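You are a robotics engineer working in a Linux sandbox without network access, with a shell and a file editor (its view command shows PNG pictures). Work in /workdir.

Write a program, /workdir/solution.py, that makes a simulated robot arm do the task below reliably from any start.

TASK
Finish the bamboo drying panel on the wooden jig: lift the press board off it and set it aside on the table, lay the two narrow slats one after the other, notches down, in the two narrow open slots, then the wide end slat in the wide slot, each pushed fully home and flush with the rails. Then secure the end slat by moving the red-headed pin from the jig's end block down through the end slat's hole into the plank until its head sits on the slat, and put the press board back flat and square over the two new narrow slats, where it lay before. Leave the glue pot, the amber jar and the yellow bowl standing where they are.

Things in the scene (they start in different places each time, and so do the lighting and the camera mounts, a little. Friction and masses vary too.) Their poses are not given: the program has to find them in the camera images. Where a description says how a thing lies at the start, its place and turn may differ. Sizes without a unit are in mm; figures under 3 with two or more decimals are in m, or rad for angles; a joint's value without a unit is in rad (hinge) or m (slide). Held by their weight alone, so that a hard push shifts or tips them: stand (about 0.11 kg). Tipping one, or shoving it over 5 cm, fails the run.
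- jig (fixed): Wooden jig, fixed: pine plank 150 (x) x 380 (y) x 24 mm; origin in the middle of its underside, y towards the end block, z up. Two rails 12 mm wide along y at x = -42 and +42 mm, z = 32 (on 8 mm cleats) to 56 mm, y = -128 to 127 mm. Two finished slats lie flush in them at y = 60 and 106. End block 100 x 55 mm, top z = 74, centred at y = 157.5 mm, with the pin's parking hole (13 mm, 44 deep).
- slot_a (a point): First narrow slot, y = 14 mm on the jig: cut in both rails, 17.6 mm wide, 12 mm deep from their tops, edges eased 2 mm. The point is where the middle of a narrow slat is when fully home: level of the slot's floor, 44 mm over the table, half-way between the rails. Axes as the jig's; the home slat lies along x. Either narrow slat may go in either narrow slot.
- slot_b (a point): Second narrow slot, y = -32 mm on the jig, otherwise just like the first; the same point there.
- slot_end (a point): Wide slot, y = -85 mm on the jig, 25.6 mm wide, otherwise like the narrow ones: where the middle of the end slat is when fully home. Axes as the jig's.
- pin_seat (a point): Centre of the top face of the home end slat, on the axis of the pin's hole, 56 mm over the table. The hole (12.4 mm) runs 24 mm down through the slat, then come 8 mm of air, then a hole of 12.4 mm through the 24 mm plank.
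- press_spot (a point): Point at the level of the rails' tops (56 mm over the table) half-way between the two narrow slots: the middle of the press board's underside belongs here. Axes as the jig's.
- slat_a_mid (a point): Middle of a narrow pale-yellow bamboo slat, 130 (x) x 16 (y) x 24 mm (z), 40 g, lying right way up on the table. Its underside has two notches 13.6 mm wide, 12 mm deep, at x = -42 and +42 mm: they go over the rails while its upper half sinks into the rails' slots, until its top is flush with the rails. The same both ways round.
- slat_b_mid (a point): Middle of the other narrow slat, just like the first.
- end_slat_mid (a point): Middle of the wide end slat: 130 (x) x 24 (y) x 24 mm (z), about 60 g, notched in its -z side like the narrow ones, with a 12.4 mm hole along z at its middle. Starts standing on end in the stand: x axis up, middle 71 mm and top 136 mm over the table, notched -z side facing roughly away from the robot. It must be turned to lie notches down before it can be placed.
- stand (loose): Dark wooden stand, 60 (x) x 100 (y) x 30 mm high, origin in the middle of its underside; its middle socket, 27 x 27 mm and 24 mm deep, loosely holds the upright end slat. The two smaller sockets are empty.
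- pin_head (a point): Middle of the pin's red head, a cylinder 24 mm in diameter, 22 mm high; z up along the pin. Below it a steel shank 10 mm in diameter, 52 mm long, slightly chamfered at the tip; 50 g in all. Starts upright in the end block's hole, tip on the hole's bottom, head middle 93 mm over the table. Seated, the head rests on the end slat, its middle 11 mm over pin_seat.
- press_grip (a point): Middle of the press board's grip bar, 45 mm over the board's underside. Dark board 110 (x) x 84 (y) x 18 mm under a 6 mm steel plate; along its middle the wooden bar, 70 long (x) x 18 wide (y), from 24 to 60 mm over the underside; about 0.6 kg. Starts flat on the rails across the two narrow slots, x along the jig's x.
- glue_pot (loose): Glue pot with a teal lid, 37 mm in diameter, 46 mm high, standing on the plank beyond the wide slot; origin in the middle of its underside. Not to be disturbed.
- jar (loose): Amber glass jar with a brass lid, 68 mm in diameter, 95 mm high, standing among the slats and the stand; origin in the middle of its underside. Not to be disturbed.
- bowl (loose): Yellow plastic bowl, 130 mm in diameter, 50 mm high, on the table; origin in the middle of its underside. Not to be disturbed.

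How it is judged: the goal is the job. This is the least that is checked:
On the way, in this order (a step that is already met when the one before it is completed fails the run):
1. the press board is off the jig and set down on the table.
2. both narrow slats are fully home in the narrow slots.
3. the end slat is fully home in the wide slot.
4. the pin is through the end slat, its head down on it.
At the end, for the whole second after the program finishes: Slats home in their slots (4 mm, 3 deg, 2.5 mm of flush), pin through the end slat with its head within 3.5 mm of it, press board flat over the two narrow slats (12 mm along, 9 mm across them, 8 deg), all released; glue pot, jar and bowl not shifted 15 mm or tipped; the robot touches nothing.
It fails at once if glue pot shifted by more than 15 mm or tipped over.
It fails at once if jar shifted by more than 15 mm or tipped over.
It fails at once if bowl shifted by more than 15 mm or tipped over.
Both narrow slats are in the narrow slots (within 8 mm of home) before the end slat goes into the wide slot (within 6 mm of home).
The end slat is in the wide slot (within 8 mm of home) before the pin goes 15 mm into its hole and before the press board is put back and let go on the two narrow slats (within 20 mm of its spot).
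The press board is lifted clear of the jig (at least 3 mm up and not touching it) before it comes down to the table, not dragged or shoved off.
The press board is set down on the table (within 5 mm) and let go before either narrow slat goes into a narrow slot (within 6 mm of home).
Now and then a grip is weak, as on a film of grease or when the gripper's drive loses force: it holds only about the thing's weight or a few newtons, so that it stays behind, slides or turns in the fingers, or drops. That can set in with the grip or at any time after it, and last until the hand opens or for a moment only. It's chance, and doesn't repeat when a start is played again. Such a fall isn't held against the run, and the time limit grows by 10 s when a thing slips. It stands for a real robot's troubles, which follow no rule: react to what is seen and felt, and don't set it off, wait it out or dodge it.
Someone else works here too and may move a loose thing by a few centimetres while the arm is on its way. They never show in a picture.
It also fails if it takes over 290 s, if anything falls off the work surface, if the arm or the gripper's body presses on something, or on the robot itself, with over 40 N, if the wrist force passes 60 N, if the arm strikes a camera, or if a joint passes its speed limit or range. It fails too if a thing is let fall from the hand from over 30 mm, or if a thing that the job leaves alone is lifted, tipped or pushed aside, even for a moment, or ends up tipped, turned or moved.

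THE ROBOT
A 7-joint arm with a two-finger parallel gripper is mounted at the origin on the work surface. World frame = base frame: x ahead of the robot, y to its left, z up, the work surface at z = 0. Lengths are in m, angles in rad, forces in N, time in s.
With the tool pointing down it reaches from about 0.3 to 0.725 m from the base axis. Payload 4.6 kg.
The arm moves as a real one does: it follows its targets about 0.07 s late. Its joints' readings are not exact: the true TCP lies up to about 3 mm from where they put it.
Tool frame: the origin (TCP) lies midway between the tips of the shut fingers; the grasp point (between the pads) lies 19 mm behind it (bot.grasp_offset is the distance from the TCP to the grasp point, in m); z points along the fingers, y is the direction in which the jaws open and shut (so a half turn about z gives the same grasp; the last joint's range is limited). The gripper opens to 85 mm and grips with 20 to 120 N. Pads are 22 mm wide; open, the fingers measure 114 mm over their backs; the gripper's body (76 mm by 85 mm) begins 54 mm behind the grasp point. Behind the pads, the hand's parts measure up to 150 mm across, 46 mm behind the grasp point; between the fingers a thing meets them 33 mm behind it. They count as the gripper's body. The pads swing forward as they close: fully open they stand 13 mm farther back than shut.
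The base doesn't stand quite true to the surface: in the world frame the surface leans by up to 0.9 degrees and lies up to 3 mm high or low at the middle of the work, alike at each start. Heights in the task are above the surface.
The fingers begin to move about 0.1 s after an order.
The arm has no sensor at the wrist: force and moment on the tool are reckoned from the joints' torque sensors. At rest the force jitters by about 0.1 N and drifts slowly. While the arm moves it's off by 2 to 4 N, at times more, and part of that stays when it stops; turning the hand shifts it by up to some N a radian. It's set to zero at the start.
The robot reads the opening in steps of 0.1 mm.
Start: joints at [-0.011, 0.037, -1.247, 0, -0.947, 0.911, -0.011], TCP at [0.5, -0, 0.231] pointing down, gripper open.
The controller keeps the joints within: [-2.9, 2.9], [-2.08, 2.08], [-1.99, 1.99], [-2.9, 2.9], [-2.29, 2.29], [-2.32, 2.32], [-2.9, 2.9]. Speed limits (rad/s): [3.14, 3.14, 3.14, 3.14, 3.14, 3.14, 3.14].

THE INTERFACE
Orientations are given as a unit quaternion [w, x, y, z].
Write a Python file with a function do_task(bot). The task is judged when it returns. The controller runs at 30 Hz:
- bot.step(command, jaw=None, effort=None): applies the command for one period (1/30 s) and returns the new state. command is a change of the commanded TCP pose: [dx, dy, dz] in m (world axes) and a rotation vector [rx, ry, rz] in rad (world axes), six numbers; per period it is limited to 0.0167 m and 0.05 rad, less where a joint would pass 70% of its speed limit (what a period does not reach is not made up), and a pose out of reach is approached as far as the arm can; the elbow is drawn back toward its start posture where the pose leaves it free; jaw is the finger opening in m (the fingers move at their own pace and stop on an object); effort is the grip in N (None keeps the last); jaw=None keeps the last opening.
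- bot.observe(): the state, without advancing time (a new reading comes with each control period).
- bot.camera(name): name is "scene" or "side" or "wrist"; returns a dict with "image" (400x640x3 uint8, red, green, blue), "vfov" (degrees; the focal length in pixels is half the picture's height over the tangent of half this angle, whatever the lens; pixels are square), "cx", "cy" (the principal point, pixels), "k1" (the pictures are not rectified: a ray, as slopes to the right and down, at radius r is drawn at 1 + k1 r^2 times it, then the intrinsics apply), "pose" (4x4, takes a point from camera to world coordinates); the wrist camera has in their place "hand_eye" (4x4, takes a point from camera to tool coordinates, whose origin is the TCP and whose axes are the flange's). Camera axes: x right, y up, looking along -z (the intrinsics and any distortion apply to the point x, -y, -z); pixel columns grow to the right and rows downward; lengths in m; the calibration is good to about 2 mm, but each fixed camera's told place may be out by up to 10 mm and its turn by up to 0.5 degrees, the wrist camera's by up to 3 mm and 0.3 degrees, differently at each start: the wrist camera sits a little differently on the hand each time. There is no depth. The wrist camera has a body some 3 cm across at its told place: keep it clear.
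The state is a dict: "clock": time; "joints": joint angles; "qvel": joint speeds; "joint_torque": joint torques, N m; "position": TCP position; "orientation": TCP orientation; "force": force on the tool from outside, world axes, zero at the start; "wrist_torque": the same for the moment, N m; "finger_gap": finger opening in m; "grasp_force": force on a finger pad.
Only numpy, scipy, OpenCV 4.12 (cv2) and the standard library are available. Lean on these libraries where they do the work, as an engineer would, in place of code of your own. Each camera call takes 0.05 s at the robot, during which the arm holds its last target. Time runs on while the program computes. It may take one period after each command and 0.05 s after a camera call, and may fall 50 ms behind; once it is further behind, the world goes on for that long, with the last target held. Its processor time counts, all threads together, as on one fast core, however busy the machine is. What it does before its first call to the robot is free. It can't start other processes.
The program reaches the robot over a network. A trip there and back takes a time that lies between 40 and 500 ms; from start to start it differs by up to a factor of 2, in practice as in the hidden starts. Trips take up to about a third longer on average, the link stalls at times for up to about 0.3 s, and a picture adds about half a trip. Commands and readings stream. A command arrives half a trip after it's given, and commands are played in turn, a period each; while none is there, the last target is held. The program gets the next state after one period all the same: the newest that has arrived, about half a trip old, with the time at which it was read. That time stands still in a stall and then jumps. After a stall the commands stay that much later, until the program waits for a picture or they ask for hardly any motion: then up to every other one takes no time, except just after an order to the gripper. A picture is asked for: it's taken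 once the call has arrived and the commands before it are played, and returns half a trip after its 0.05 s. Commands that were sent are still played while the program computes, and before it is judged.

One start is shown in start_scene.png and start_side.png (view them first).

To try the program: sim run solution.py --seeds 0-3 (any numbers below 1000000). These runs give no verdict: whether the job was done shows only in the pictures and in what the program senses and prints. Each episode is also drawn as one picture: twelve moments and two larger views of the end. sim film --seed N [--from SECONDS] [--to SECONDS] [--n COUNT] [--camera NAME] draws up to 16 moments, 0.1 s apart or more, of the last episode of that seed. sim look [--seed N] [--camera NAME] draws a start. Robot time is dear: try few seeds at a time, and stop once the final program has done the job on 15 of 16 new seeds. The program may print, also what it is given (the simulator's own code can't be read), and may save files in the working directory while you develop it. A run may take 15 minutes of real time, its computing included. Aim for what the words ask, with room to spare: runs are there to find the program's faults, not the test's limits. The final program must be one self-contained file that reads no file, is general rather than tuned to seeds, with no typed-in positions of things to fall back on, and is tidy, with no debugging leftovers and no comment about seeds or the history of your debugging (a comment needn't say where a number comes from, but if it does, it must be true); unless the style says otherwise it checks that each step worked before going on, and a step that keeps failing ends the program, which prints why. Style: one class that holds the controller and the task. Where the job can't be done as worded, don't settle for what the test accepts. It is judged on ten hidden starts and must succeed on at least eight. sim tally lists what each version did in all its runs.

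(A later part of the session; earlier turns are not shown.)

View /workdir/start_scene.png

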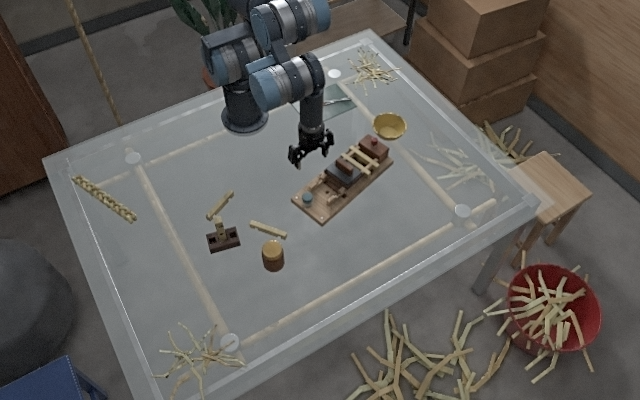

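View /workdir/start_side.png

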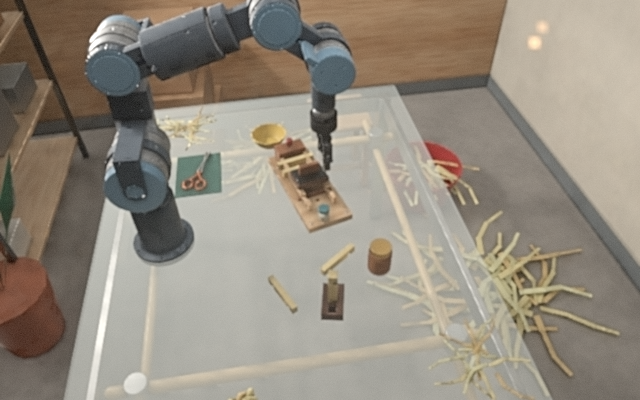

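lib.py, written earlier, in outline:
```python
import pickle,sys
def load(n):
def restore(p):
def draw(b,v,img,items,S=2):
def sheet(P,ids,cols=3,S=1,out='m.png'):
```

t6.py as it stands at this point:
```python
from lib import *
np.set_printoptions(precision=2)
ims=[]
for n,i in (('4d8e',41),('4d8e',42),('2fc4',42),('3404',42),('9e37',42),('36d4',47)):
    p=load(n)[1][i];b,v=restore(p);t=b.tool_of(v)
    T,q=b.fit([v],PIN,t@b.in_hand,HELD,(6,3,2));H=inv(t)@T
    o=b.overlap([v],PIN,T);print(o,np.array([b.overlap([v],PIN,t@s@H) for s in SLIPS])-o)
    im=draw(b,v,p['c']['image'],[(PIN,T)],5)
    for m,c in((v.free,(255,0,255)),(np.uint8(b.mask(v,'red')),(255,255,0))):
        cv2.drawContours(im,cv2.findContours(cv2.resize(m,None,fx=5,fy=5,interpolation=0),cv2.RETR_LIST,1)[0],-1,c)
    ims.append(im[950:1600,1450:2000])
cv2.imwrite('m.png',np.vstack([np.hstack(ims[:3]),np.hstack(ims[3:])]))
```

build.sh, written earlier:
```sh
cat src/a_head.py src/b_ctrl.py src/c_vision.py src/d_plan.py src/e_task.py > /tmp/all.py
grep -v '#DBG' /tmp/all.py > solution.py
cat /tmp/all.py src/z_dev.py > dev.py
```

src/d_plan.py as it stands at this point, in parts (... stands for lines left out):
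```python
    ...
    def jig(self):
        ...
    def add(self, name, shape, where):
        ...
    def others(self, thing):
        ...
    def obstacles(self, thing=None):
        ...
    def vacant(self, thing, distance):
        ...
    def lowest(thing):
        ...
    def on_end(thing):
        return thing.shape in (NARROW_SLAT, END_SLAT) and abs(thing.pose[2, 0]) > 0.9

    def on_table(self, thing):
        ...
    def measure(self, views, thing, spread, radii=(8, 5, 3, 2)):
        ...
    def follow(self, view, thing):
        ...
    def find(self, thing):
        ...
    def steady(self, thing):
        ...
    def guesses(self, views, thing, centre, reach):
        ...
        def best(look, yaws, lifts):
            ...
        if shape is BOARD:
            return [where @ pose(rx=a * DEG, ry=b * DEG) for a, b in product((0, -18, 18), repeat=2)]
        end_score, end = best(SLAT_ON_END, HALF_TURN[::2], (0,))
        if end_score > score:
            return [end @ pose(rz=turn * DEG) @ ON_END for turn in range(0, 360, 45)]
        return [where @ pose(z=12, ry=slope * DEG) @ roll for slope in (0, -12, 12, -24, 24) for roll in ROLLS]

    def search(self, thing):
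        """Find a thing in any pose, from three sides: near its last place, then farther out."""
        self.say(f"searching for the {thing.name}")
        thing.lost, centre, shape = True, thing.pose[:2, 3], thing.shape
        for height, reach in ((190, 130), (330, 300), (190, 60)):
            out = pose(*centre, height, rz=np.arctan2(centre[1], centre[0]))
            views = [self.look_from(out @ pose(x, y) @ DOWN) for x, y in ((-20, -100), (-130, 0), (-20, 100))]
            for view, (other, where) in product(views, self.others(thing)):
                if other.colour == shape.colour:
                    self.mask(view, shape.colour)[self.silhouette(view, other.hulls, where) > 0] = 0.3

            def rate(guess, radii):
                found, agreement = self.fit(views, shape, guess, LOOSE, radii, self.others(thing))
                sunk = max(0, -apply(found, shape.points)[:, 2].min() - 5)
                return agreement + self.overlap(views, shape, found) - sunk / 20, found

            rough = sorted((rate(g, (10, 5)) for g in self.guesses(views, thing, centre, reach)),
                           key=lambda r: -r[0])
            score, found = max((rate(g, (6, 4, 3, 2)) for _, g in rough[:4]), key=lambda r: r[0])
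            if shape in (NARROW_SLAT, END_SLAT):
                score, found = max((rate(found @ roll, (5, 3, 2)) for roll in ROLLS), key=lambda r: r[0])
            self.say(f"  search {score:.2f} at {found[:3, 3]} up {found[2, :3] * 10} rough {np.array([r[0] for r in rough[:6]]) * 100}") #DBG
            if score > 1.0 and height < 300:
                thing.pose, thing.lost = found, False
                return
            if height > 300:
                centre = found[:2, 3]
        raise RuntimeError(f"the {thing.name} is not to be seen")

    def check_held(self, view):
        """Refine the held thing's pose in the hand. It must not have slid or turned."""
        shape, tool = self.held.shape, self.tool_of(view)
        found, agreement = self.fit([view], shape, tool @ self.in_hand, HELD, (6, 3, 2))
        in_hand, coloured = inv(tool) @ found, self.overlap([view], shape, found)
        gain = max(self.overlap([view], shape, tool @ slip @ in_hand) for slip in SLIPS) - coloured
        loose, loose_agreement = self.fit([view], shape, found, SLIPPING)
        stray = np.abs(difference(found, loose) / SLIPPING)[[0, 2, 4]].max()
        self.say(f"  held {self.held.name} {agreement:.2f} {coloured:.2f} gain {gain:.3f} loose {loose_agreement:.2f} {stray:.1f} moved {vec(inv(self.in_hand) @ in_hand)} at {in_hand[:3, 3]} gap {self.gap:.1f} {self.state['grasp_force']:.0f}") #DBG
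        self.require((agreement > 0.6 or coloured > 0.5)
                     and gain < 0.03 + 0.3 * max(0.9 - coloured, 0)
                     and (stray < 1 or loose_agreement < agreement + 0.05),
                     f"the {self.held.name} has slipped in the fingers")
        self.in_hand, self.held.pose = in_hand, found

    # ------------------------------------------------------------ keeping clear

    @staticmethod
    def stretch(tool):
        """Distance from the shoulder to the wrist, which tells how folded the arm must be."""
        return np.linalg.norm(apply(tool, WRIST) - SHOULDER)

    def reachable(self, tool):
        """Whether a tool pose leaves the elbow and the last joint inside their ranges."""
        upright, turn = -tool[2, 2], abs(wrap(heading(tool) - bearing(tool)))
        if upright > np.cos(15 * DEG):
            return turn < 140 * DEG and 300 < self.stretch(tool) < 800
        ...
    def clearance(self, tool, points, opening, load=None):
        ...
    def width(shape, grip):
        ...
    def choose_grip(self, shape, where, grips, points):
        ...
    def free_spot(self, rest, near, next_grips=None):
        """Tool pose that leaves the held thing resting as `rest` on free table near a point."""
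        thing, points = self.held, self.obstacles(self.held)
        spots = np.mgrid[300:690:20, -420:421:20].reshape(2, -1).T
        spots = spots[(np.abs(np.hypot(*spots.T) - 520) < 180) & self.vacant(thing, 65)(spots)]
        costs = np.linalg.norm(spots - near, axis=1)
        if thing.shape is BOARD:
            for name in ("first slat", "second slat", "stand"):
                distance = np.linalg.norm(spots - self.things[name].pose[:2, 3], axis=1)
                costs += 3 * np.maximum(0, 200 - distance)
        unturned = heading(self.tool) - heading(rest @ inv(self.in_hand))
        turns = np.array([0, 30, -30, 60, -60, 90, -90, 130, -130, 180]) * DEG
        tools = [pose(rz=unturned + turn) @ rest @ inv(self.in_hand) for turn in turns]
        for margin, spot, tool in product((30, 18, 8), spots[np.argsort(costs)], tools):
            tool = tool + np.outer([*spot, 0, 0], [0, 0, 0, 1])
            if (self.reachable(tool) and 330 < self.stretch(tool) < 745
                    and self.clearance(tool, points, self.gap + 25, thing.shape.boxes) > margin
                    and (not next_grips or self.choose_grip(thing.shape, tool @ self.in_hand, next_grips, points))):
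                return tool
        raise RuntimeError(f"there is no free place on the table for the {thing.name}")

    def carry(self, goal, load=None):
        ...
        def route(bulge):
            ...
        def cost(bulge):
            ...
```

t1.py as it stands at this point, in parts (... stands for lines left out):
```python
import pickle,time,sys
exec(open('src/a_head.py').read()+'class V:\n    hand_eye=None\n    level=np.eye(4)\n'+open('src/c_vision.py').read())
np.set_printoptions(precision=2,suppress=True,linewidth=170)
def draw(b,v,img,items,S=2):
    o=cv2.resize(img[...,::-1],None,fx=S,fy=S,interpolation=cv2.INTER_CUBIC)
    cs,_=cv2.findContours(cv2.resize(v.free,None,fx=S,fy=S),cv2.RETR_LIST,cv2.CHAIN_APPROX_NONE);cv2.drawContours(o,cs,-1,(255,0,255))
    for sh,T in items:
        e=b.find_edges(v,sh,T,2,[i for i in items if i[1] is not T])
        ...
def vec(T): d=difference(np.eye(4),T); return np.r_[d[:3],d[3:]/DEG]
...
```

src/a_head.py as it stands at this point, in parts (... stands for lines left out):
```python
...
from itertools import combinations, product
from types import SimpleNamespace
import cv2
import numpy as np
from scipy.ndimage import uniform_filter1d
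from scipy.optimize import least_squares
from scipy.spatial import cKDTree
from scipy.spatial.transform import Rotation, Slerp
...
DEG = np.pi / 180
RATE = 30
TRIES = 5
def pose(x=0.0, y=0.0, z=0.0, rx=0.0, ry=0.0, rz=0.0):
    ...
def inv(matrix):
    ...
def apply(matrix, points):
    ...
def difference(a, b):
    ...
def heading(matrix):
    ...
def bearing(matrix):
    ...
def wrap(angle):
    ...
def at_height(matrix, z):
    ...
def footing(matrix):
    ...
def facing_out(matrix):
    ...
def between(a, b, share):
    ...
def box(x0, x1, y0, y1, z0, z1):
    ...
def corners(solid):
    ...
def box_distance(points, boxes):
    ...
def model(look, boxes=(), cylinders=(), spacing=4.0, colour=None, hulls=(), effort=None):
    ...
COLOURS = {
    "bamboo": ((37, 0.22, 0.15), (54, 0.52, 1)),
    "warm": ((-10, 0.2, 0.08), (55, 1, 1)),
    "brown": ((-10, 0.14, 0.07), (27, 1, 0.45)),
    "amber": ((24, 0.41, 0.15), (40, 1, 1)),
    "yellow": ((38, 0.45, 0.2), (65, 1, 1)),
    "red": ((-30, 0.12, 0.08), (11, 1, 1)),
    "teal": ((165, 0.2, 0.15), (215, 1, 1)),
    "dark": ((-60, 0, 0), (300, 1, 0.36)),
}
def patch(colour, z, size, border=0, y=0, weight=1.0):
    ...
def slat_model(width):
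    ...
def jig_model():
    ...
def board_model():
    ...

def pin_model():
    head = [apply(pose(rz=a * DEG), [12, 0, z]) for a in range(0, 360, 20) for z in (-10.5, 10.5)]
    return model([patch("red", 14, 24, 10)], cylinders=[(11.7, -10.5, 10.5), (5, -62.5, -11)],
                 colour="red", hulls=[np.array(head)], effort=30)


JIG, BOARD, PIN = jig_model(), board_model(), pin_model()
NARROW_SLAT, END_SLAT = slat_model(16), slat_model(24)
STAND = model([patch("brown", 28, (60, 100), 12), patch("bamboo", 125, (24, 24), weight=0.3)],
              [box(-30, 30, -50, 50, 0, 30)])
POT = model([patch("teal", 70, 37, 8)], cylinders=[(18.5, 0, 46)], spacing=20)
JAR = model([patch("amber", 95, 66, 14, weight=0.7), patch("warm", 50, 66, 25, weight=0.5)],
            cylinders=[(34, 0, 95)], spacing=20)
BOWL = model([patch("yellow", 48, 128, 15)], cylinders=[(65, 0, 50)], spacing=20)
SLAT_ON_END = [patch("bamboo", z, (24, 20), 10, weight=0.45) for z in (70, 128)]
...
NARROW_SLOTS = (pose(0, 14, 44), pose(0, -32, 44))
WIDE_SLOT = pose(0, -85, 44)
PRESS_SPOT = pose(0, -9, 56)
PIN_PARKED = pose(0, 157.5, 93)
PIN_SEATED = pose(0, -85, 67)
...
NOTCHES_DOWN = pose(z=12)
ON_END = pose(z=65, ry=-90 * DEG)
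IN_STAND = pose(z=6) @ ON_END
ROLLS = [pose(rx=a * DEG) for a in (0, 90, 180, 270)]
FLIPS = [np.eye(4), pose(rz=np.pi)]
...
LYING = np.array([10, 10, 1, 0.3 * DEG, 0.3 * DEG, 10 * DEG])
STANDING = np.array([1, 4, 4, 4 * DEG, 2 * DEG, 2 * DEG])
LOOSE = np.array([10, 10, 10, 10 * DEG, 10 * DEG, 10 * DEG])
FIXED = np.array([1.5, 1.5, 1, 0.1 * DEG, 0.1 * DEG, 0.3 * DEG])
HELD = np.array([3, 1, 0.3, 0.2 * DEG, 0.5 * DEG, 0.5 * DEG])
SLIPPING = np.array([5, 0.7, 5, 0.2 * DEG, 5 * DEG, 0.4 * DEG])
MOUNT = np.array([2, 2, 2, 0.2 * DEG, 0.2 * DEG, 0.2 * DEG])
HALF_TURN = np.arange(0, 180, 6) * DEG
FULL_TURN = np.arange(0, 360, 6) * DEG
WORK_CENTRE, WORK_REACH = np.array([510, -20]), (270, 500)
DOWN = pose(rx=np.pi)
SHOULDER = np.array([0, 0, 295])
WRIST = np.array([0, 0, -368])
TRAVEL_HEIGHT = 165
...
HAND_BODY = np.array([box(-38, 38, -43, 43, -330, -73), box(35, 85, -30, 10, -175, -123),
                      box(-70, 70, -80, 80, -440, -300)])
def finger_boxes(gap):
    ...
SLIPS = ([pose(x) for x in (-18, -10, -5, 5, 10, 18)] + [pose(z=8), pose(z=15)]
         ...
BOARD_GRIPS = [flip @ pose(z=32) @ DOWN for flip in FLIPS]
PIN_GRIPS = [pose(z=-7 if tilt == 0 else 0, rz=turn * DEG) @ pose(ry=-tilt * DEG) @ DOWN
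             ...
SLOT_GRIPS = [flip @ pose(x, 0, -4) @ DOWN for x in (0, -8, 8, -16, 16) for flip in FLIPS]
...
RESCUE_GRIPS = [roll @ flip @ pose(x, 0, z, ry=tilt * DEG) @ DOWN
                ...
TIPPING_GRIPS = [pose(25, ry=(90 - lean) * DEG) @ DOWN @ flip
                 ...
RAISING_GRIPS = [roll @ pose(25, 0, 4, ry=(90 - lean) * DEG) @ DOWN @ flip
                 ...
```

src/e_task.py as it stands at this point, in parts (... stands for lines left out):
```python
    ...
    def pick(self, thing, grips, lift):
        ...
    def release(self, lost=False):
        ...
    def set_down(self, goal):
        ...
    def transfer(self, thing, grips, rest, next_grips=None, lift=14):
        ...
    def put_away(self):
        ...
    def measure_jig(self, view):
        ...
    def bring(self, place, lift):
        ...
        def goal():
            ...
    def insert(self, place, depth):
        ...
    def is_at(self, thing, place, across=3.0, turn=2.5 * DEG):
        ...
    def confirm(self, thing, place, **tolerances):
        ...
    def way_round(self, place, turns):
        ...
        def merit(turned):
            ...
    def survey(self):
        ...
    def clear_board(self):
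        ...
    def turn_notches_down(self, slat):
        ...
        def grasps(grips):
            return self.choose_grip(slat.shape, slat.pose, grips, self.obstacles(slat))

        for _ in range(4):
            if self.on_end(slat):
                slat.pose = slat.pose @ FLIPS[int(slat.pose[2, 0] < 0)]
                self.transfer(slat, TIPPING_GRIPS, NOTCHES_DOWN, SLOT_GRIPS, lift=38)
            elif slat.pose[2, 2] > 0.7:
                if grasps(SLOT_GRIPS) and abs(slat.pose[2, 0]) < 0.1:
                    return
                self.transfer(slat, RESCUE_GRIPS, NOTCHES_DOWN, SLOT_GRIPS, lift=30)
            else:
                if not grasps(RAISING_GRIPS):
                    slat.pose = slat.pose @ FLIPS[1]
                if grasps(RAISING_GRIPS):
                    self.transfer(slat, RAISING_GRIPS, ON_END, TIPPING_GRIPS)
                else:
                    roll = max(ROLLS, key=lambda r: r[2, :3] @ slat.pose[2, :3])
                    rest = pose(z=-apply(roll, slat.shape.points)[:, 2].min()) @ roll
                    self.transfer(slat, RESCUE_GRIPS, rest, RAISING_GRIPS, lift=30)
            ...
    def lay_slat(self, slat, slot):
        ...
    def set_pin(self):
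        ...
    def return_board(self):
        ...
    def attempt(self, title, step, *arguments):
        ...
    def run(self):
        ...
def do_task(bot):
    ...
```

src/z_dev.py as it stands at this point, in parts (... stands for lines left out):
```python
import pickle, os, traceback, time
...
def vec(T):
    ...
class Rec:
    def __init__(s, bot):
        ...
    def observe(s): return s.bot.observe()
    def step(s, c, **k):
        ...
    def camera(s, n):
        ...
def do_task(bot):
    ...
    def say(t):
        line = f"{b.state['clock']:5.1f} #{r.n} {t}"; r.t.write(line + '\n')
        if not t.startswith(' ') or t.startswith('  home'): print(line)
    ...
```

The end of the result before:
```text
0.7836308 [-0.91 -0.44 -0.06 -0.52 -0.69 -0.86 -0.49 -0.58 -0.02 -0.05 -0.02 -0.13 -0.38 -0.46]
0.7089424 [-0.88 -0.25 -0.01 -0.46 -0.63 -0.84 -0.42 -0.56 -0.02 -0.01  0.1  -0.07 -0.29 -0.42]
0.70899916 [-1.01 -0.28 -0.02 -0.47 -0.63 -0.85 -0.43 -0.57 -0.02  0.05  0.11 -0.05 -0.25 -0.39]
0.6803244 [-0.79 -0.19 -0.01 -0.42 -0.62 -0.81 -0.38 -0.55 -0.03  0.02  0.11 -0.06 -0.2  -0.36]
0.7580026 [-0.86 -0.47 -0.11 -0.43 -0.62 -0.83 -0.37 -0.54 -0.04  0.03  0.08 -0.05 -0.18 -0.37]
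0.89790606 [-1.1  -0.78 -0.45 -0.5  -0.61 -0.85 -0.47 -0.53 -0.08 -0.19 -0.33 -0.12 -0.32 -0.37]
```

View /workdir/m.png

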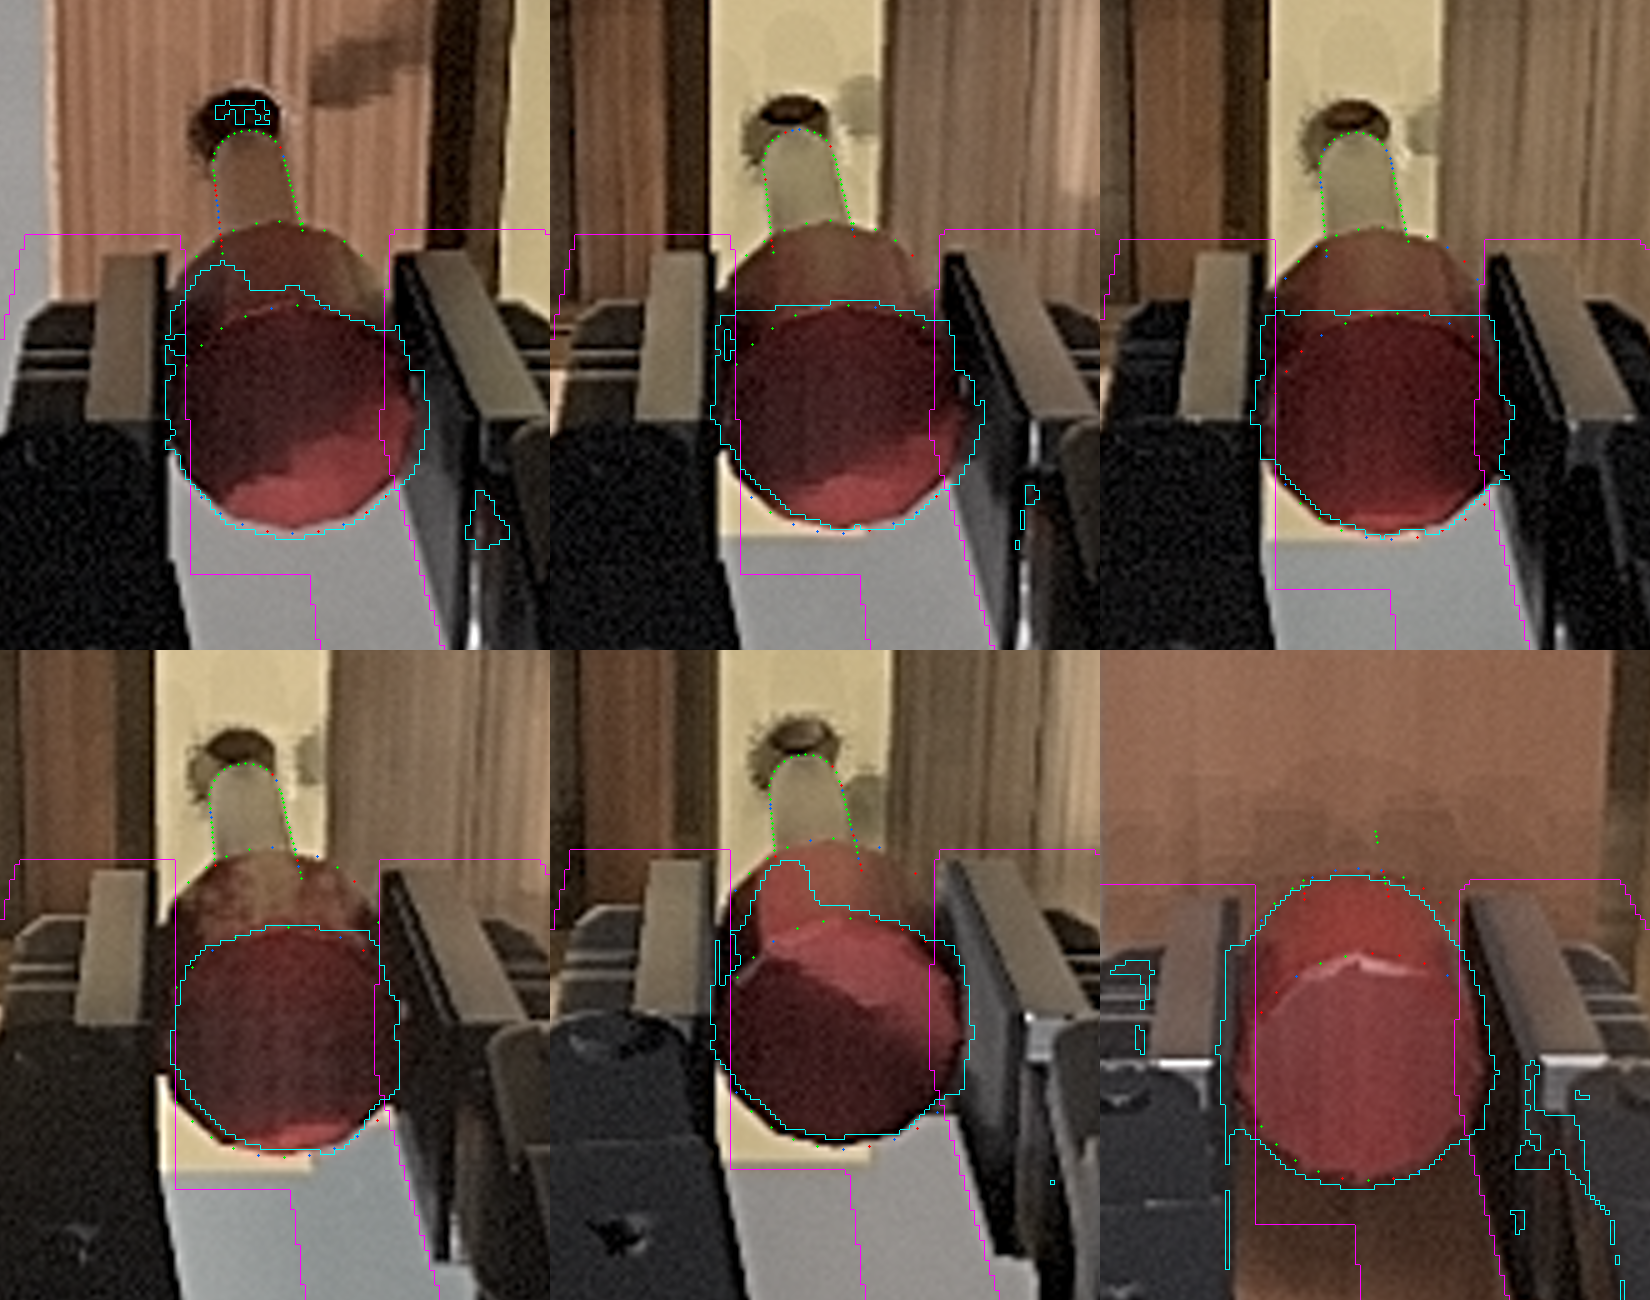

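```bash
cd /workdir; python3 - <<'E'
s=open('src/d_plan.py').read()
s=s.replace('''        shape, tool = self.held.shape, self.tool_of(view)
        found, agreement''','''        shape, tool = self.held.shape, self.tool_of(view)
        if shape is PIN:
            return self.check_pin(view)
        found, agreement''')
s=s.replace('''        self.in_hand, self.held.pose = in_hand, found

''','''        self.in_hand, self.held.pose = in_hand, found

    def check_pin(self, view):
        """Refine the pin's pose in the hand. It is still of use if it has only sunk a little."""
        tool, rated = self.tool_of(view), []
        for sunk in range(0, 16, 3):
            found, agreement = self.fit([view], PIN, pose(z=-sunk) @ tool @ self.in_hand, HELD, (4, 2))
            rated.append((agreement + self.overlap([view], PIN, found) + 0.2 * (sunk == 0), found))
        score, found = max(rated, key=lambda r: r[0])
        self.say(f"  held pin {np.array([r[0] for r in rated]) * 100} at {vec(inv(tool) @ found)}") #DBG
        self.require(score > 1, "the pin has slipped in the fingers")
        self.in_hand, self.held.pose = inv(tool) @ found, found

''')
open('src/d_plan.py','w').write(s)
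E
sh build.sh; cat > t6.py <<'E'
from lib import *
import time
for n,i in (('4d8e',41),('4d8e',42),('2fc4',42),('3404',42),('9e37',42),('36d4',47)):
    p=load(n)[1][i]
    for m in (0,7):
        b,v=restore(p);b.in_hand=pose(z=-m)@b.in_hand
        try:b.check_held(v)
        except RuntimeError as e:print(e)
for n in ('4d8e','3404','9e37'):
  P=load(n)[1]
  for name,ids in (('first slat',(0,1,2)),('pin',(3,4,6)),('press board',(4,5,6))):
    b,_=restore(P[8]);vs=[b.make_view(P[i]['c'],P[i]['s']) for i in ids]*3
    b.look_from=lambda g:vs.pop(0)
    t=b.things[name];T=t.pose;t.pose=pose(30,20)@T;t0=time.time()
    try:b.search(t);print(vec(inv(T)@t.pose),time.time()-t0)
    except RuntimeError as e:print(e)
E
python3 t6.py
```

```text
  held pin [174.4 158.9 146.9  73.4  74.7  72.4] at [  -0.2   -0.4   -6.9 -180.    -0.    -0.3]
  held pin [160.9 140.2 148.3 160.8 159.7 135.1] at [   2.4   -0.9  -14.  -180.     0.    -0.7]
  held pin [176.  156.4 145.8  79.8  78.   75.9] at [  -0.1   -0.3   -6.9 -180.    -0.    -0.3]
  held pin [154.6 142.1 147.4 159.1 154.9  82.5] at [ -1.   -0.2  -5.  180.    0.   -0. ]
  held pin [172.1 159.  142.   76.7  68.8  76.5] at [ -0.    0.4  -6.9 179.7   0.    0.2]
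  held pin [154.2 145.2 146.4 156.1 148.   73.9] at [ -0.9   0.4  -5.  179.7   0.   -0.1]
  held pin [174.9 160.1 144.7  85.   80.3  76.2] at [  0.2  -0.3  -6.9 179.9  -0.    0.6]
  held pin [156.8 144.4 150.2 160.9 153.3  88.7] at [ -0.7  -0.3  -4.9 179.8  -0.    0.2]
  held pin [175.6 164.5 156.  100.8  77.3  85.8] at [ -0.1   0.2  -6.9 179.8  -0.    0.5]
  held pin [155.5 147.3 149.9 162.5 163.1 159.1] at [ -2.4   0.5  -2.  179.8   0.   -0.4]
  held pin [141.8 132.5  55.3  41.6  41.2  43.3] at [   0.2    0.2   -7.  -180.     0.    -0. ]
  held pin [133.7 119.7 120.5 130.3 123.6  46.9] at [  1.8  -0.3 -14.  180.   -0.   -0. ]
searching for the first slat
  best [(0.89, array([ 518., -138.,   -2.])), (0.75, array([ 520., -140.,   12.])), (0.55, array([ 522., -140.,   26.])), (0.36, array([ 526., -144.,   40.])), (0.21, array([ 524., -152.,   56.]))]
  best [(0.12, array([ 544., -186.,    0.]))]
  search 1.76 at [ 515.1 -138.1   12.3] up [0.  2.1 9.8] rough [180.1 178.8 177.9 177.4 177.4 154.7]
[  -1.3   -2.6    0.3   -0.1  -19.3 -178.9] 1.3400242328643799
searching for the pin
  best [(0.39, array([530.1, 362.3,   0. ])), (0.42, array([530.1, 354.3,  15. ])), (0.46, array([530.1, 352.3,  30. ])), (0.54, array([530.1, 346.3,  45. ])), (0.62, array([532.1, 340.3,  60. ])), (0.73, array([532.1, 336.3,  75. ])), (0.87, array([532.1, 330.3,  90. ]))]
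Traceback (most recent call last):
  File "/workdir/t6.py", line 15, in <module>
    try:b.search(t);print(vec(inv(T)@t.pose),time.time()-t0)
        ~~~~~~~~^^^
  File "<string>", line 748, in search
ValueError: operands could not be broadcast together with shapes (4,2,3) (2,2,3)
```

```bash
cd /workdir; python3 - <<'E'
s=open('src/d_plan.py').read()
i=s.index("        tool, rated = self.tool_of(view), []");j=s.index('        self.require(score > 1, "the pin')
s=s[:i]+'''        def rate(guess, spread):
            found, agreement = self.fit([view], PIN, guess, spread, (4, 2))
            return agreement + self.overlap([view], PIN, found), found

        tool = self.tool_of(view)
        expected = tool @ self.in_hand
        score, found = rate(expected, HELD)
        if score < 1 or np.linalg.norm((found - expected)[:3, 3]) > 1.5:
            _, found = max((rate(pose(z=-sunk) @ expected, HELD / 100) for sunk in np.arange(0, 17, 1.5)),
                           key=lambda r: r[0])
            score, found = rate(found, HELD)
        self.say(f"  held pin {score:.2f} at {vec(inv(tool) @ found)}") #DBG
'''+s[j:]
s=s.replace("thing.shape in (NARROW_SLAT, END_SLAT)","is_slat(thing.shape)").replace("shape in (NARROW_SLAT, END_SLAT)","is_slat(shape)")
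i=s.index("    def search(");j=s.index("    def check_held")
s=s[:i]+'''    def best_pose(self, views, thing, guesses):
        """Fit a thing from many guesses: the best pose, and a score of up to 2."""
        shape = thing.shape

        def rate(guess, radii, spread=LOOSE):
            found, agreement = self.fit(views, shape, guess, spread, radii, self.others(thing))
            sunk = max(0, -apply(found, shape.points)[:, 2].min() - 5)
            return agreement + self.overlap(views, shape, found) - sunk / 20, found

        rough = sorted((rate(guess, (10, 5)) for guess in guesses), key=lambda r: -r[0])
        score, found = max((rate(guess, (6, 4, 3, 2)) for _, guess in rough[:4]), key=lambda r: r[0])
        rolls = ROLLS if is_slat(shape) else ROLLS[:1]
        if shape is not PIN and found[2, 3] < resting(shape, np.eye(4))[2, 3] + 7:
            finals = [rate(footing(found) @ resting(shape, roll), (6, 4, 3, 2), LYING) for roll in rolls]
        else:
            finals = [rate(found @ roll, (5, 3, 2)) for roll in rolls]
        self.say(f"  search {score:.2f} at {found[:3, 3]} finals {[(round(float(s), 2), f[2, :3].round(1)) for s, f in finals]}") #DBG
        return max(finals, key=lambda r: r[0])

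    def search(self, thing):
        """Find a thing in any pose, from three sides: near its last place, then farther out."""
        self.say(f"searching for the {thing.name}")
        thing.lost, centre, colour = True, thing.pose[:2, 3], thing.shape.colour
        for height, reach in ((190, 130), (330, 300), (190, 60)):
            above = pose(*centre, height, rz=np.arctan2(centre[1], centre[0]))
            views = [self.look_from(above @ pose(x, y) @ DOWN) for x, y in ((-20, -100), (-130, 0), (-20, 100))]
            # Other things of its colour count as neither for nor against it.
            for view, (other, where) in product(views, self.others(thing)):
                if other.colour == colour:
                    self.mask(view, colour)[self.silhouette(view, other.hulls, where) > 0] = 0.3
            score, found = self.best_pose(views, thing, self.guesses(views, thing, centre, reach))
            if height > 300:
                centre = found[:2, 3]
            elif score > 1:
                thing.pose, thing.lost = found, False
                return
        raise RuntimeError(f"the {thing.name} is not to be seen")

'''+s[j:]
open('src/d_plan.py','w').write(s)
s=open('src/a_head.py').read()
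s=s.replace('''JIG, BOARD, PIN =''','''def is_slat(shape):
    return shape is NARROW_SLAT or shape is END_SLAT


def resting(shape, turn):
    """Pose in which a thing, turned so, rests on the table."""
    return pose(z=-apply(turn, shape.points)[:, 2].min()) @ turn


JIG, BOARD, PIN =''')
open('src/a_head.py','w').write(s)
s=open('src/e_task.py').read()
s=s.replace('''                    rest = pose(z=-apply(roll, slat.shape.points)[:, 2].min()) @ roll
                    self.transfer(slat, RESCUE_GRIPS, rest, RAISING_GRIPS, lift=30)''','''                    self.transfer(slat, RESCUE_GRIPS, resting(slat.shape, roll), RAISING_GRIPS, lift=30)''')
open('src/e_task.py','w').write(s)
E
sh build.sh; python3 t6.py | grep -v best
```

```text
  held pin 1.54 at [  -0.2   -0.4   -6.9 -180.    -0.    -0.3]
  held pin 1.60 at [  -0.3   -0.4   -6.4 -180.    -0.    -0.3]
  held pin 1.56 at [  -0.1   -0.3   -6.9 -180.    -0.    -0.3]
  held pin 1.60 at [  -0.3   -0.3   -6.4 -180.    -0.    -0.3]
  held pin 1.52 at [ -0.    0.4  -6.9 179.7   0.    0.2]
  held pin 1.54 at [ -0.2   0.4  -6.4 179.7   0.    0.1]
  held pin 1.55 at [  0.2  -0.3  -6.9 179.9  -0.    0.6]
  held pin 1.59 at [ -0.   -0.3  -6.4 179.9  -0.    0.5]
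  held pin 1.56 at [ -0.1   0.2  -6.9 179.8  -0.    0.5]
  held pin 1.59 at [ -0.3   0.2  -6.4 179.7  -0.    0.4]
  held pin 1.22 at [   0.2    0.2   -7.  -180.     0.    -0. ]
  held pin 1.22 at [  -0.1    0.1   -6.5 -180.     0.    -0. ]
searching for the first slat
  search 1.79 at [ 517.3 -137.1   12.5] finals [(1.79, array([-0.,  0.,  1.])), (0.81, array([0., 1., 0.])), (1.56, array([-0., -0., -1.])), (1.11, array([-0., -1.,  0.]))]
[  -1.1   -0.2    0.4    0.    -0.  -179.9] 1.4842848777770996
searching for the pin
  search 1.52 at [532.4 331.4  93.9] finals [(1.5, array([-0. , -0.1,  1. ]))]
[ 0.6 -1.3  1.5 -5.9  0.6 18.2] 1.7674694061279297
searching for the press board
  search 1.78 at [487.7 174.7  54.7] finals [(1.78, array([-0.,  0.,  1.]))]
[ -0.1  -0.2  -0.6  -0.2   0.1 179.9] 1.0369207859039307
searching for the first slat
  search 1.75 at [ 345.2 -284.2   12.9] finals [(1.74, array([-0.,  0.,  1.])), (1.1, array([-0.,  1., -0.])), (1.45, array([-0., -0., -1.])), (1.29, array([-0., -1.,  0.]))]
[   1.7   -1.8    0.2    0.    -0.  -179.8] 1.2278833389282227
searching for the pin
  search 1.62 at [570.5 381.3  91.8] finals [(1.58, array([-0.1,  0. ,  1. ]))]
[  0.1   0.7  -1.3  -2.8   4.3 137.9] 1.687509536743164
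searching for the press board
  search 1.69 at [529.1 217.9  54.6] finals [(1.69, array([0., 0., 1.]))]
[  0.2  -0.2  -0.1   0.4  -0.  180. ] 1.079864263534546
searching for the first slat
  search 1.84 at [ 393.  -400.9   13. ] finals [(1.83, array([0., 0., 1.])), (0.2, array([0., 1., 0.])), (1.65, array([-0.,  0., -1.])), (0.16, array([ 0., -1., -0.]))]
[-1.8 -0.3  0.4  0.  -0.   1.1] 1.2622079849243164
searching for the pin
  search 1.59 at [613.7 230.4  91.7] finals [(1.56, array([-0.,  0.,  1.]))]
[ -0.3   0.9  -1.5  -0.3   2.5 158.1] 1.7357122898101807
searching for the press board
  search 1.74 at [588.8  63.9  54.8] finals [(1.74, array([0., 0., 1.]))]
[ -0.3  -0.3  -0.7   0.2   0.2 179.9] 1.2163782119750977
```

```bash
cd /workdir; python3 - <<'E'
s=open('src/d_plan.py').read()
s=s.replace('''        if shape is not PIN and found[2, 3] <''','''        if shape is PIN and found[2, 2] > np.cos(12 * DEG):
            finals = [rate(pose(*found[:3, 3]), (5, 3, 2), FIXED * [2, 2, 3, 5, 5, 1])]
        elif shape is not PIN and found[2, 3] <''')
open('src/d_plan.py','w').write(s)
s=open('src/z_dev.py').read()
s=s.replace("if not t.startswith(' ') or t.startswith('  home'): print(line)","if not t.startswith(' ') and (not t.endswith('done') or 'back' in t): print(line)")
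open('src/z_dev.py','w').write(s)
E
sh build.sh; sim run dev.py --seeds 1,3,6,7
```

```text
seed 1: ran (198.98 s, 2.47 s of it while the program computed)
  peaks (forces smoothed over 0.04 s; joint_speed as a share of its limit): {'wrist_N': 18.27, 'joint_speed': 0.49}
  printed:
    data/run_2c04
    197.5 #50 put the press board back: done
seed 3: ran (181.08 s, 3.23 s of it while the program computed)
  peaks (forces smoothed over 0.04 s; joint_speed as a share of its limit): {'wrist_N': 57.02, 'joint_speed': 0.45}; upsets: ['slat_a was moved 25 mm at 33.4 s']
  printed:
    data/run_d412
    156.7 #46 put the press board back: the press board has slipped in the fingers
    157.3 #46 searching for the press board
    179.6 #55 put the press board back: done
seed 6: ran (196.32 s, 2.44 s of it while the program computed)
  peaks (forces smoothed over 0.04 s; joint_speed as a share of its limit): {'wrist_N': 22.11, 'joint_speed': 0.7}
  printed:
    data/run_320f
    194.8 #50 put the press board back: done
seed 7: ran (203.88 s, 2.25 s of it while the program computed)
  peaks (forces smoothed over 0.04 s; joint_speed as a share of its limit): {'wrist_N': 27.88, 'joint_speed': 0.7}
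  printed:
    data/run_0045
    202.4 #50 put the press board back: done
seed 1 drawn, picture: /workdir/pics/film_20_1.png
seed 3 drawn, picture: /workdir/pics/film_20_3.png
seed 6 drawn, picture: /workdir/pics/film_20_6.png
seed 7 drawn, picture: /workdir/pics/film_20_7.png
4 run
```

```bash
cd /workdir; grep -E '^1[4-8]' data/run_d412.txt; cat data/run_0045.txt | cut -c1-150; python3 - <<'E'
from lib import *
L,P=load('d412');F=[np.linalg.norm(r['force']) for r,_,_ in L];i=int(np.argmax(F));t=L[i][0]['clock'];trace(L,t-.6,t+.8)
E
```

```text
140.9 #41   pushed, -1.6 short, force [-2.8 -2.1 12.3]
143.5 #43   measure jig 0.87 1.00 moved [-0.2  0.2 -0.1  0.  -0.   0. ] z 0.4
143.5 #43   measure pin 0.88 0.74 moved [-0.   0.2  0.3  0.4  1.4  0.4] z 66.7
143.5 #43   home [ 0.8  0.  -0.8  0.4  1.4  0.4]
143.5 #43 set the pin: done
145.9 #44   follow press board 0.98 [0. 0.]
145.9 #44   measure press board 0.94 0.89 moved [-0.4  0.2 -0.5 -0.1 -0.1  0.9] z -1.5
146.0 #44   grip [  0.   0.  32. 180.   0.   0.] open 44 standoff -40 room 29
147.4 #45   measure press board 0.74 0.91 moved [-0.2  0.6  0.5 -0.1 -0.1 -0.1] z -1.0
154.1 #46   held press board 0.57 0.81 gain 0.054 loose 0.73 1.2 moved [ 0.8 -0.1  0.  -0.2 -0.   0.2] at [ 0.8  0.1 32. ] gap 16.5 74
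156.7 #46 put the press board back: the press board has slipped in the fingers
157.3 #46 searching for the press board
161.5 #49   best [(0.96, array([323. , 182.3,  -2. ])), (0.85, array([323. , 182.3,  12. ])), (0.68, array([323. , 184.3,  26. ])), (0.54, array([323. , 184.3,  40. ])), (0.43, array([321. , 192.3,  56. ]))]
161.5 #49   search 1.69 at [322.2 181.7  -1. ] finals [(1.69, array([-0.,  0.,  1.]))]
162.4 #49   grip [  0.   0.  32. 180.   0.   0.] open 44 standoff -40 room 29
164.9 #50   measure press board 0.82 0.90 moved [-0.3  1.1  0.1 -0.2 -0.2 -0.2] z -0.8
171.2 #51   held press board 0.78 0.93 gain -0.079 loose 0.79 0.2 moved [-0.5  0.9  0.1 -0.1 -0.  -0. ] at [-0.5 -0.9 31.9] gap 16.9 68
171.2 #51   carry at 102 to [472.9 175.  102.3 179.9   4.5  -0.5]
174.4 #52   held press board 0.80 0.90 gain -0.028 loose 0.80 0.1 moved [ 0.2 -0.1  0.1 -0.1  0.   0.2] at [-0.3 -0.8 31.8] gap 16.9 68
174.4 #52   measure jig 0.92 1.00 moved [ 0.3 -0.4  0.3 -0.   0.1 -0. ] z 0.7
175.2 #53   held press board 0.80 0.90 gain -0.025 loose 0.83 0.1 moved [ 0.  -0.1  0.1 -0.1  0.  -0. ] at [-0.3 -0.7 31.7] gap 16.9 68
175.2 #53   measure jig 0.91 1.00 moved [-0.   0.1 -0.1 -0.   0.   0. ] z 0.6
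179.6 #55   measure jig 0.93 1.00 moved [-0.2 -0.3 -0.2  0.   0.  -0. ] z 0.4
179.6 #55   measure press board 0.80 0.83 moved [ 0.7  0.1 -1.2  0.2  0.4  0. ] z 54.8
179.6 #55   home [ 0.9  0.4 -1.6  0.1  0.4  0. ]
179.6 #55 put the press board back: done
 15.4 #6   bowl [332. 332.] 0 0.82
 15.4 #6   jar [ 376. -264.] 0 0.85
 15.4 #6   stand [ 482. -282.] 159 0.84
 15.4 #6   first slat [ 432. -136.] 78 0.86
 15.4 #6   second slat [ 560. -446.] 120 0.80
 15.4 #6   jig [488.4 152.4] -10 0.91 level [ 0.   0.  -5.3  0.6 -0.6 -0. ] eye [  68.   -10.5 -142.2]
 15.4 #6 survey the table: done
 16.9 #7   measure press board 0.90 0.88 moved [-1.6  3.  -1.2 -0.  -0.3  1.9] z 54.8
 16.9 #7   grip [  0.   0.  32. 180.   0.   0.] open 44 standoff -40 room 39
 18.1 #8   measure press board 0.80 0.89 moved [-0.3  0.2 -0.3 -0.1 -0.  -0.1] z 54.6
 25.4 #9   held press board 0.88 0.91 gain -0.046 loose 0.87 0.1 moved [ 0.2  0.9  0.2 -0.1  0.1 -0.1] at [ 0.2 -0.9 31.8] gap 17.0 68
 25.4 #9   carry at 101 to [ 640.9  139.6   31.8 -135.5 -118.3   -0. ]
 29.1 #10   held press board 0.79 0.94 gain -0.044 loose 0.78 0.0 moved [-0.2 -0.  -0.  -0.1  0.2  0.1] at [ 0.  -0.8 31.8] gap 17.0 68
 34.2 #11   follow press board 1.01 [2. 0.]
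 34.2 #11   measure press board 0.97 0.88 moved [ 0.3  0.3 -0.9 -0.2  0.  -0.4] z -1.4
 34.2 #11 set the press board aside: done
 38.3 #12   follow first slat 0.87 [0. 2.]
 38.3 #12   measure first slat 1.00 0.81 moved [-0.3 -0.3 -0.7 -0.  -0.  -0.5] z 11.3
 38.5 #12   grip [  0.   0.  -4. 180.   0.   0.] open 42 standoff -28 room 50
 40.1 #13   measure first slat 0.97 0.92 moved [ 1.3  0.2 -1.2 -0.   0.   0. ] z 10.1
 46.1 #14   held first slat 0.81 0.94 gain -0.053 loose 0.85 0.6 moved [-0.   0.4 -0.   0.   0.2  0.2] at [-0.  -0.4 -4. ] gap 15.3 29
 46.1 #14   carry at 77 to [490.7 165.9  77.  179.3 -15.2   0.3]
 50.0 #15   held first slat 0.90 0.90 gain -0.062 loose 0.90 0.1 moved [-0.6  0.7 -0.  -0.   0.  -0.1] at [-0.6 -1.1 -4. ] gap 15.3 29
 50.0 #15   measure jig 0.87 1.00 moved [ 0.3  0.4  0.3 -0.1  0.1  0. ] z 0.3
 50.9 #16   held first slat 0.87 0.91 gain -0.062 loose 0.85 0.4 moved [-0.  -0.2  0.  -0.   0.   0.2] at [-0.7 -0.9 -4. ] gap 15.3 29
 50.9 #16   measure jig 0.88 1.00 moved [ 0.1  0.1  0.1 -0.   0.  -0. ] z 0.4
 59.8 #16   pushed, -1.9 short, force [-7.8 -1.3 19.1]
 63.0 #18   measure jig 0.90 1.00 moved [-0.1 -0.2  0.2  0.   0.  -0. ] z 0.6
 63.0 #18   measure first slat 0.99 0.90 moved [ 0.3  0.   1.2 -0.   0.5 -0.1] z 44.0
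 63.0 #18   home [ 0.5  0.3 -0.5 -0.   0.5 -0.1]
 63.0 #18 lay the first slat: done
 65.7 #19   follow second slat 0.90 [-2.  2.]
 65.7 #19   measure second slat 1.00 0.85 moved [ 0.9  0.8 -0.6 -0.  -0.  -0.7] z 11.4
 65.7 #19   grip [  0.   0.  -4. 180.   0.   0.] open 42 standoff -28 room 50
 67.4 #20   measure second slat 0.93 0.92 moved [ 0.5  0.2 -0.9 -0.   0.  -0.1] z 10.5
 73.9 #21   held second slat 0.92 0.95 gain -0.069 loose 0.87 0.5 moved [ 0.2  0.6  0.1 -0.  -0.1  0.2] at [ 0.2 -0.6 -4.1] gap 15.3 29
 73.9 #21   carry at 78 to [483.3 120.7  77.5 179.3 -15.2  -0.3]
 78.7 #22   held second slat 0.97 0.94 gain -0.064 loose 1.00 0.0 moved [-0.4  0.5  0.  -0.  -0.  -0.2] at [-0.2 -1.1 -4.1] gap 15.3 29
 78.7 #22   measure jig 0.86 1.00 moved [ 0.1  0.4 -0.1 -0.1 -0.   0. ] z 0.5
 79.6 #23   held second slat 0.98 0.93 gain -0.065 loose 0.97 0.2 moved [-0.1 -0.1  0.  -0.  -0.1  0.1] at [-0.2 -1.  -4.1] gap 15.3 29
 79.6 #23   measure jig 0.83 1.00 moved [-0.1  0.   0.1 -0.  -0.  -0. ] z 0.6
 90.0 #23   pushed, -1.3 short, force [-3.8 -2.7 16.7]
 93.2 #25   measure jig 0.84 1.00 moved [-0.3 -0.1 -0.2 -0.1  0.1  0. ] z 0.4
 93.2 #25   measure second slat 0.97 0.91 moved [ 0.4 -0.1 -0.4 -0.2  0.5  0.1] z 43.4
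 93.2 #25   home [ 0.6  0.  -1.1 -0.1  0.5  0. ]
 93.2 #25 lay the second slat: done
 95.2 #26   follow stand 0.94 [0. 0.]
 95.2 #26   measure stand 1.00 1.00 moved [-0.5  0.5  0.3  0.   0.  -0.2] z 0.3
 95.2 #26   measure end slat 1.00 0.91 moved [-0.2  0.3 -0.5 -1.   0.1 -0.1] z 71.1
 95.3 #26   grip [ 25.    0.    0.  166.3   0.  -68.9] open 50 standoff -49 room 27
 97.5 #27   measure end slat 0.95 0.90 moved [0.3 0.  1.9 0.1 0.8 0.2] z 71.4
107.8 #28   held end slat 0.89 0.96 gain -0.165 loose 0.90 0.0 moved [ 1.3  1.3 -0.1  0.   0.2 -0.2] at [-16.7  -1.3  16.8] gap 23.2 32
107.8 #28   carry at 134 to [ 590.2 -278.6   12.2  122.2   81.9  -50.4]
112.8 #29   held end slat 0.89 0.96 gain -0.125 loose 0.92 0.0 moved [-0.5  0.2 -0.1  0.   0.2 -0.2] at [-17.   -1.5  17.3] gap 23.2 32
120.3 #30   follow end slat 0.87 [2. 0.]
120.3 #30   measure end slat 0.99 0.83 moved [-0.6  0.2 -0.8 -0.   0.   0.3] z 12.4
120.3 #30   grip [  0.   0.  -4. 180.   0.   0.] open 50 standoff -28 room 21
125.0 #31   measure end slat 0.82 0.92 moved [ 1.3  1.4  0.5 -0.   0.   0. ] z 12.9
131.7 #32   held end slat 0.74 0.94 gain -0.066 loose 0.96 0.5 moved [ 0.1  0.9 -0.  -0.   0.2  0.1] at [ 0.1 -0.9 -4. ] gap 23.2 30
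131.7 #32   carry at 78 to [474.6  68.6  77.8 179.1 -15.    0.1]
135.8 #33   held end slat 0.93 0.94 gain -0.061 loose 0.94 0.4 moved [-1.1 -0.  -0.   0.   0.2  0. ] at [-1.  -0.8 -4. ] gap 23.2 30
135.8 #33   measure jig 0.84 1.00 moved [ 0.2  0.3  0.4  0.1  0.  -0. ] z 0.8
136.7 #34   held end slat 0.95 0.94 gain -0.059 loose 0.98 0.2 moved [-0.   0.  -0.   0.   0.3  0.1] at [-1.  -0.8 -3.9] gap 23.2 30
136.7 #34   measure jig 0.87 1.00 moved [-0.  -0.   0.   0.1  0.1 -0. ] z 0.8
144.9 #34   pushed, 0.2 short, force [-10.4  -0.6  16.4]
148.0 #36   measure jig 0.84 1.00 moved [-0.2 -0.3 -0.  -0.  -0.   0. ] z 0.8
148.0 #36   measure end slat 0.97 0.92 moved [ 0.2 -0.2 -1.  -0.1  0.3 -0.1] z 44.5
148.0 #36   home [ 0.5  0.1 -0.5 -0.1  0.3 -0.1]
148.0 #36 lay the end slat: done
149.9 #37   measure pin 0.87 0.87 moved [ 0.6 -0.6  0.  -0.2 -0.1 -0. ] z 93.0
149.9 #37   grip [  0.   0.  -7. 180.   0.   0.] open 50 standoff -30 room 14
151.1 #38   measure pin 0.88 0.82 moved [-0.4  0.1 -0.2 -0.5  0.  -0. ] z 92.8
157.8 #39   held pin 1.60 at [ -0.   -0.4  -6.9 180.   -0.    0.5]
157.8 #39   carry at 142 to [475.2  68.9 126.1 179.3 -14.9   0.1]
160.7 #40   held pin 1.60 at [  0.   -0.5  -6.8 179.9  -0.    0.7]
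160.7 #40   measure jig 0.87 1.00 moved [ 0.1  0.2 -0.7  0.  -0.   0. ] z 0.1
161.6 #41   held pin 1.57 at [  0.   -0.5  -6.8 179.9  -0.    0.8]
161.6 #41   measure jig 0.91 1.00 moved [-0.1 -0.1 -0.   0.  -0.  -0. ] z 0.1
176.8 #41   pushed, -0.7 short, force [-4.4 -1.9 12.7]
179.8 #43   measure jig 0.88 1.00 moved [-0.  -0.1  0.3 -0.1 -0.   0. ] z 0.4
179.8 #43   measure pin 0.89 0.74 moved [ 0.2  0.8 -1.8 -0.   0.7 -0. ] z 65.2
179.8 #43   home [ 0.6  0.9 -2.4  0.   0.7 -0. ]
179.8 #43 set the pin: done
182.4 #44   follow press board 1.01 [0. 0.]
182.4 #44   measure press board 0.95 0.88 moved [-0.   0.3  0.4  0.   0.1 -0.3] z -1.0
182.6 #44   grip [  0.   0.  32. 180.   0.   0.] open 44 standoff -40 room 30
184.1 #45   measure press board 0.80 0.90 moved [-0.8  0.7  0.  -0.2 -0.2 -0.1] z -1.0
192.0 #46   held press board 0.78 0.94 gain -0.046 loose 0.78 0.0 moved [ 0.3  0.8  0.  -0.1  0.   0. ] at [ 0.3 -0.8 32. ] gap 17.0 68
192.0 #46   carry at 110 to [486.8 143.6 102.4 179.4 -14.9  -0.3]
195.6 #47   held press board 0.79 0.92 gain -0.043 loose 0.84 0.2 moved [-0.2  0.   0.1 -0.   0.2 -0.2] at [ 0.1 -0.9 31.8] gap 17.0 68
195.6 #47   measure jig 0.94 1.00 moved [ 0.3 -0.1 -0.1 -0.1  0.   0. ] z 0.3
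196.6 #48   held press board 0.82 0.92 gain -0.046 loose 0.84 0.0 moved [-0.1  0.   0.   0.   0.1 -0.1] at [ 0.1 -0.9 31.8] gap 17.0 68
196.6 #48   measure jig 0.91 1.00 moved [-0.2 -0.1  0.  -0.  -0.  -0. ] z 0.3
202.4 #50   measure jig 0.93 1.00 moved [-0.1 -0.3  0.1  0.  -0.   0. ] z 0.4
202.4 #50   measure press board 0.76 0.81 moved [ 0.6 -0.2 -1.1 -0.1 -0.7  0.2] z 54.6
202.4 #50   home [ 0.8  0.2 -1.9 -0.1 -0.7  0.2]
202.4 #50 put the press board back: done
155.00 cmd 38.92 z 40.67 [-1.  -0.3 -8.6] 16.5 74 
155.04 cmd 38.55 z 40.42 [-1.9 -0.3 -7.9] 16.5 74 
155.07 cmd 38.18 z 40.21 [-1.4 -0.1 -7.6] 16.5 74 
155.08 cmd 37.81 z 40.14 [-1.3 -0.1 -7.3] 16.5 74 
155.11 cmd 37.54 z 39.91 [-0.8 -0.4 -7.5] 16.5 74 
155.18 cmd 37.48 z 39.17 [-1.6 -1.2 -9.4] 16.5 74 
155.21 cmd 37.25 z 38.78 [-1.4 -1.7 -9. ] 16.5 74 
155.22 cmd 36.88 z 38.58 [-1.9 -1.9 -8.9] 16.5 74 
155.24 cmd 36.50 z 38.39 [-1.4 -2.1 -8.7] 16.5 74 
155.29 cmd 36.13 z 37.89 [-1.2 -1.5 -9.1] 16.5 74 
155.32 cmd 35.76 z 37.76 [-1.4 -2.3 -4.6] 16.5 75 
155.36 cmd 35.39 z 37.71 [-1.1 -2.8 -1.4] 16.5 75 
155.41 cmd 35.10 z 37.66 [-6.  -5.5 22.7] 16.5 78 
155.43 cmd 35.05 z 37.64 [-7.4 -6.  31.4] 16.5 80 
155.47 cmd 37.99 z 37.61 [-8.7 -6.  40.9] 16.5 81 {'jaw': 0.04701, 'effort': None}
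155.50 cmd 37.99 z 37.60 [-9.6 -6.7 48.1] 16.5 82 
155.54 cmd 37.99 z 37.58 [-10.3  -7.1  54.7] 16.5 83 
155.57 cmd 37.99 z 37.57 [-10.5  -6.8  55.3] 16.5 83 
155.61 cmd 37.99 z 37.64 [-5.3 -4.  21.5] 16.5 79 
155.64 cmd 37.99 z 37.77 [-0.8  0.4 -4.6] 16.5 75 
155.68 cmd 37.99 z 37.82 [-0.4  0.2 -6.6] 16.5 75 
155.70 cmd 37.99 z 37.80 [-0.3  0.1 -6.1] 16.5 75 
155.73 cmd 37.99 z 37.81 [ 0.5  0.4 -3.5] 20.1 0 
155.78 cmd 37.99 z 37.80 [-0.5 -0.1 -3.6] 26.1 0 
155.81 cmd 37.99 z 37.79 [-0.4 -0.2 -3.5] 31.1 0 
155.83 cmd 37.99 z 37.79 [-0.7 -0.6 -3.2] 34.8 0 
155.87 cmd 37.99 z 37.79 [-1.  -1.4 -3.2] 39.8 0 
155.89 cmd 37.99 z 37.80 [-0.9 -1.2 -3. ] 43.5 0 
155.93 cmd 37.99 z 37.83 [-1.1 -1.2 -3. ] 46.8 0 
155.97 cmd 37.99 z 37.87 [-0.5 -1.7 -2.6] 47.0 0 
156.00 cmd 38.13 z 37.90 [-0.4 -1.4 -2.7] 47.0 0 
156.04 cmd 38.55 z 37.94 [-0.8 -1.9 -2.5] 47.0 0 
156.06 cmd 39.38 z 37.95 [-0.8 -2.  -2.4] 47.0 0 
156.08 cmd 40.76 z 37.97 [-0.5 -1.8 -2.5] 47.0 0 
156.13 cmd 42.84 z 38.01 [-0.6 -1.9 -2.2] 47.0 0 
156.18 cmd 45.75 z 38.14 [-0.5 -1.6 -2.7] 47.0 0 
156.20 cmd 49.35 z 38.35 [-0.5 -1.4 -3. ] 47.0 0 
156.23 cmd 53.51 z 38.90 [-1.5 -1.4 -2.7] 47.0 0 
156.26 cmd 58.08 z 39.60 [-1.  -2.8 -3. ] 47.0 0 
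156.29 cmd 62.92 z 41.03 [-1.2 -2.  -2.6] 47.0 0 
156.32 cmd 67.91 z 43.17 [ 0.3 -1.3 -3.6] 47.0 0
```

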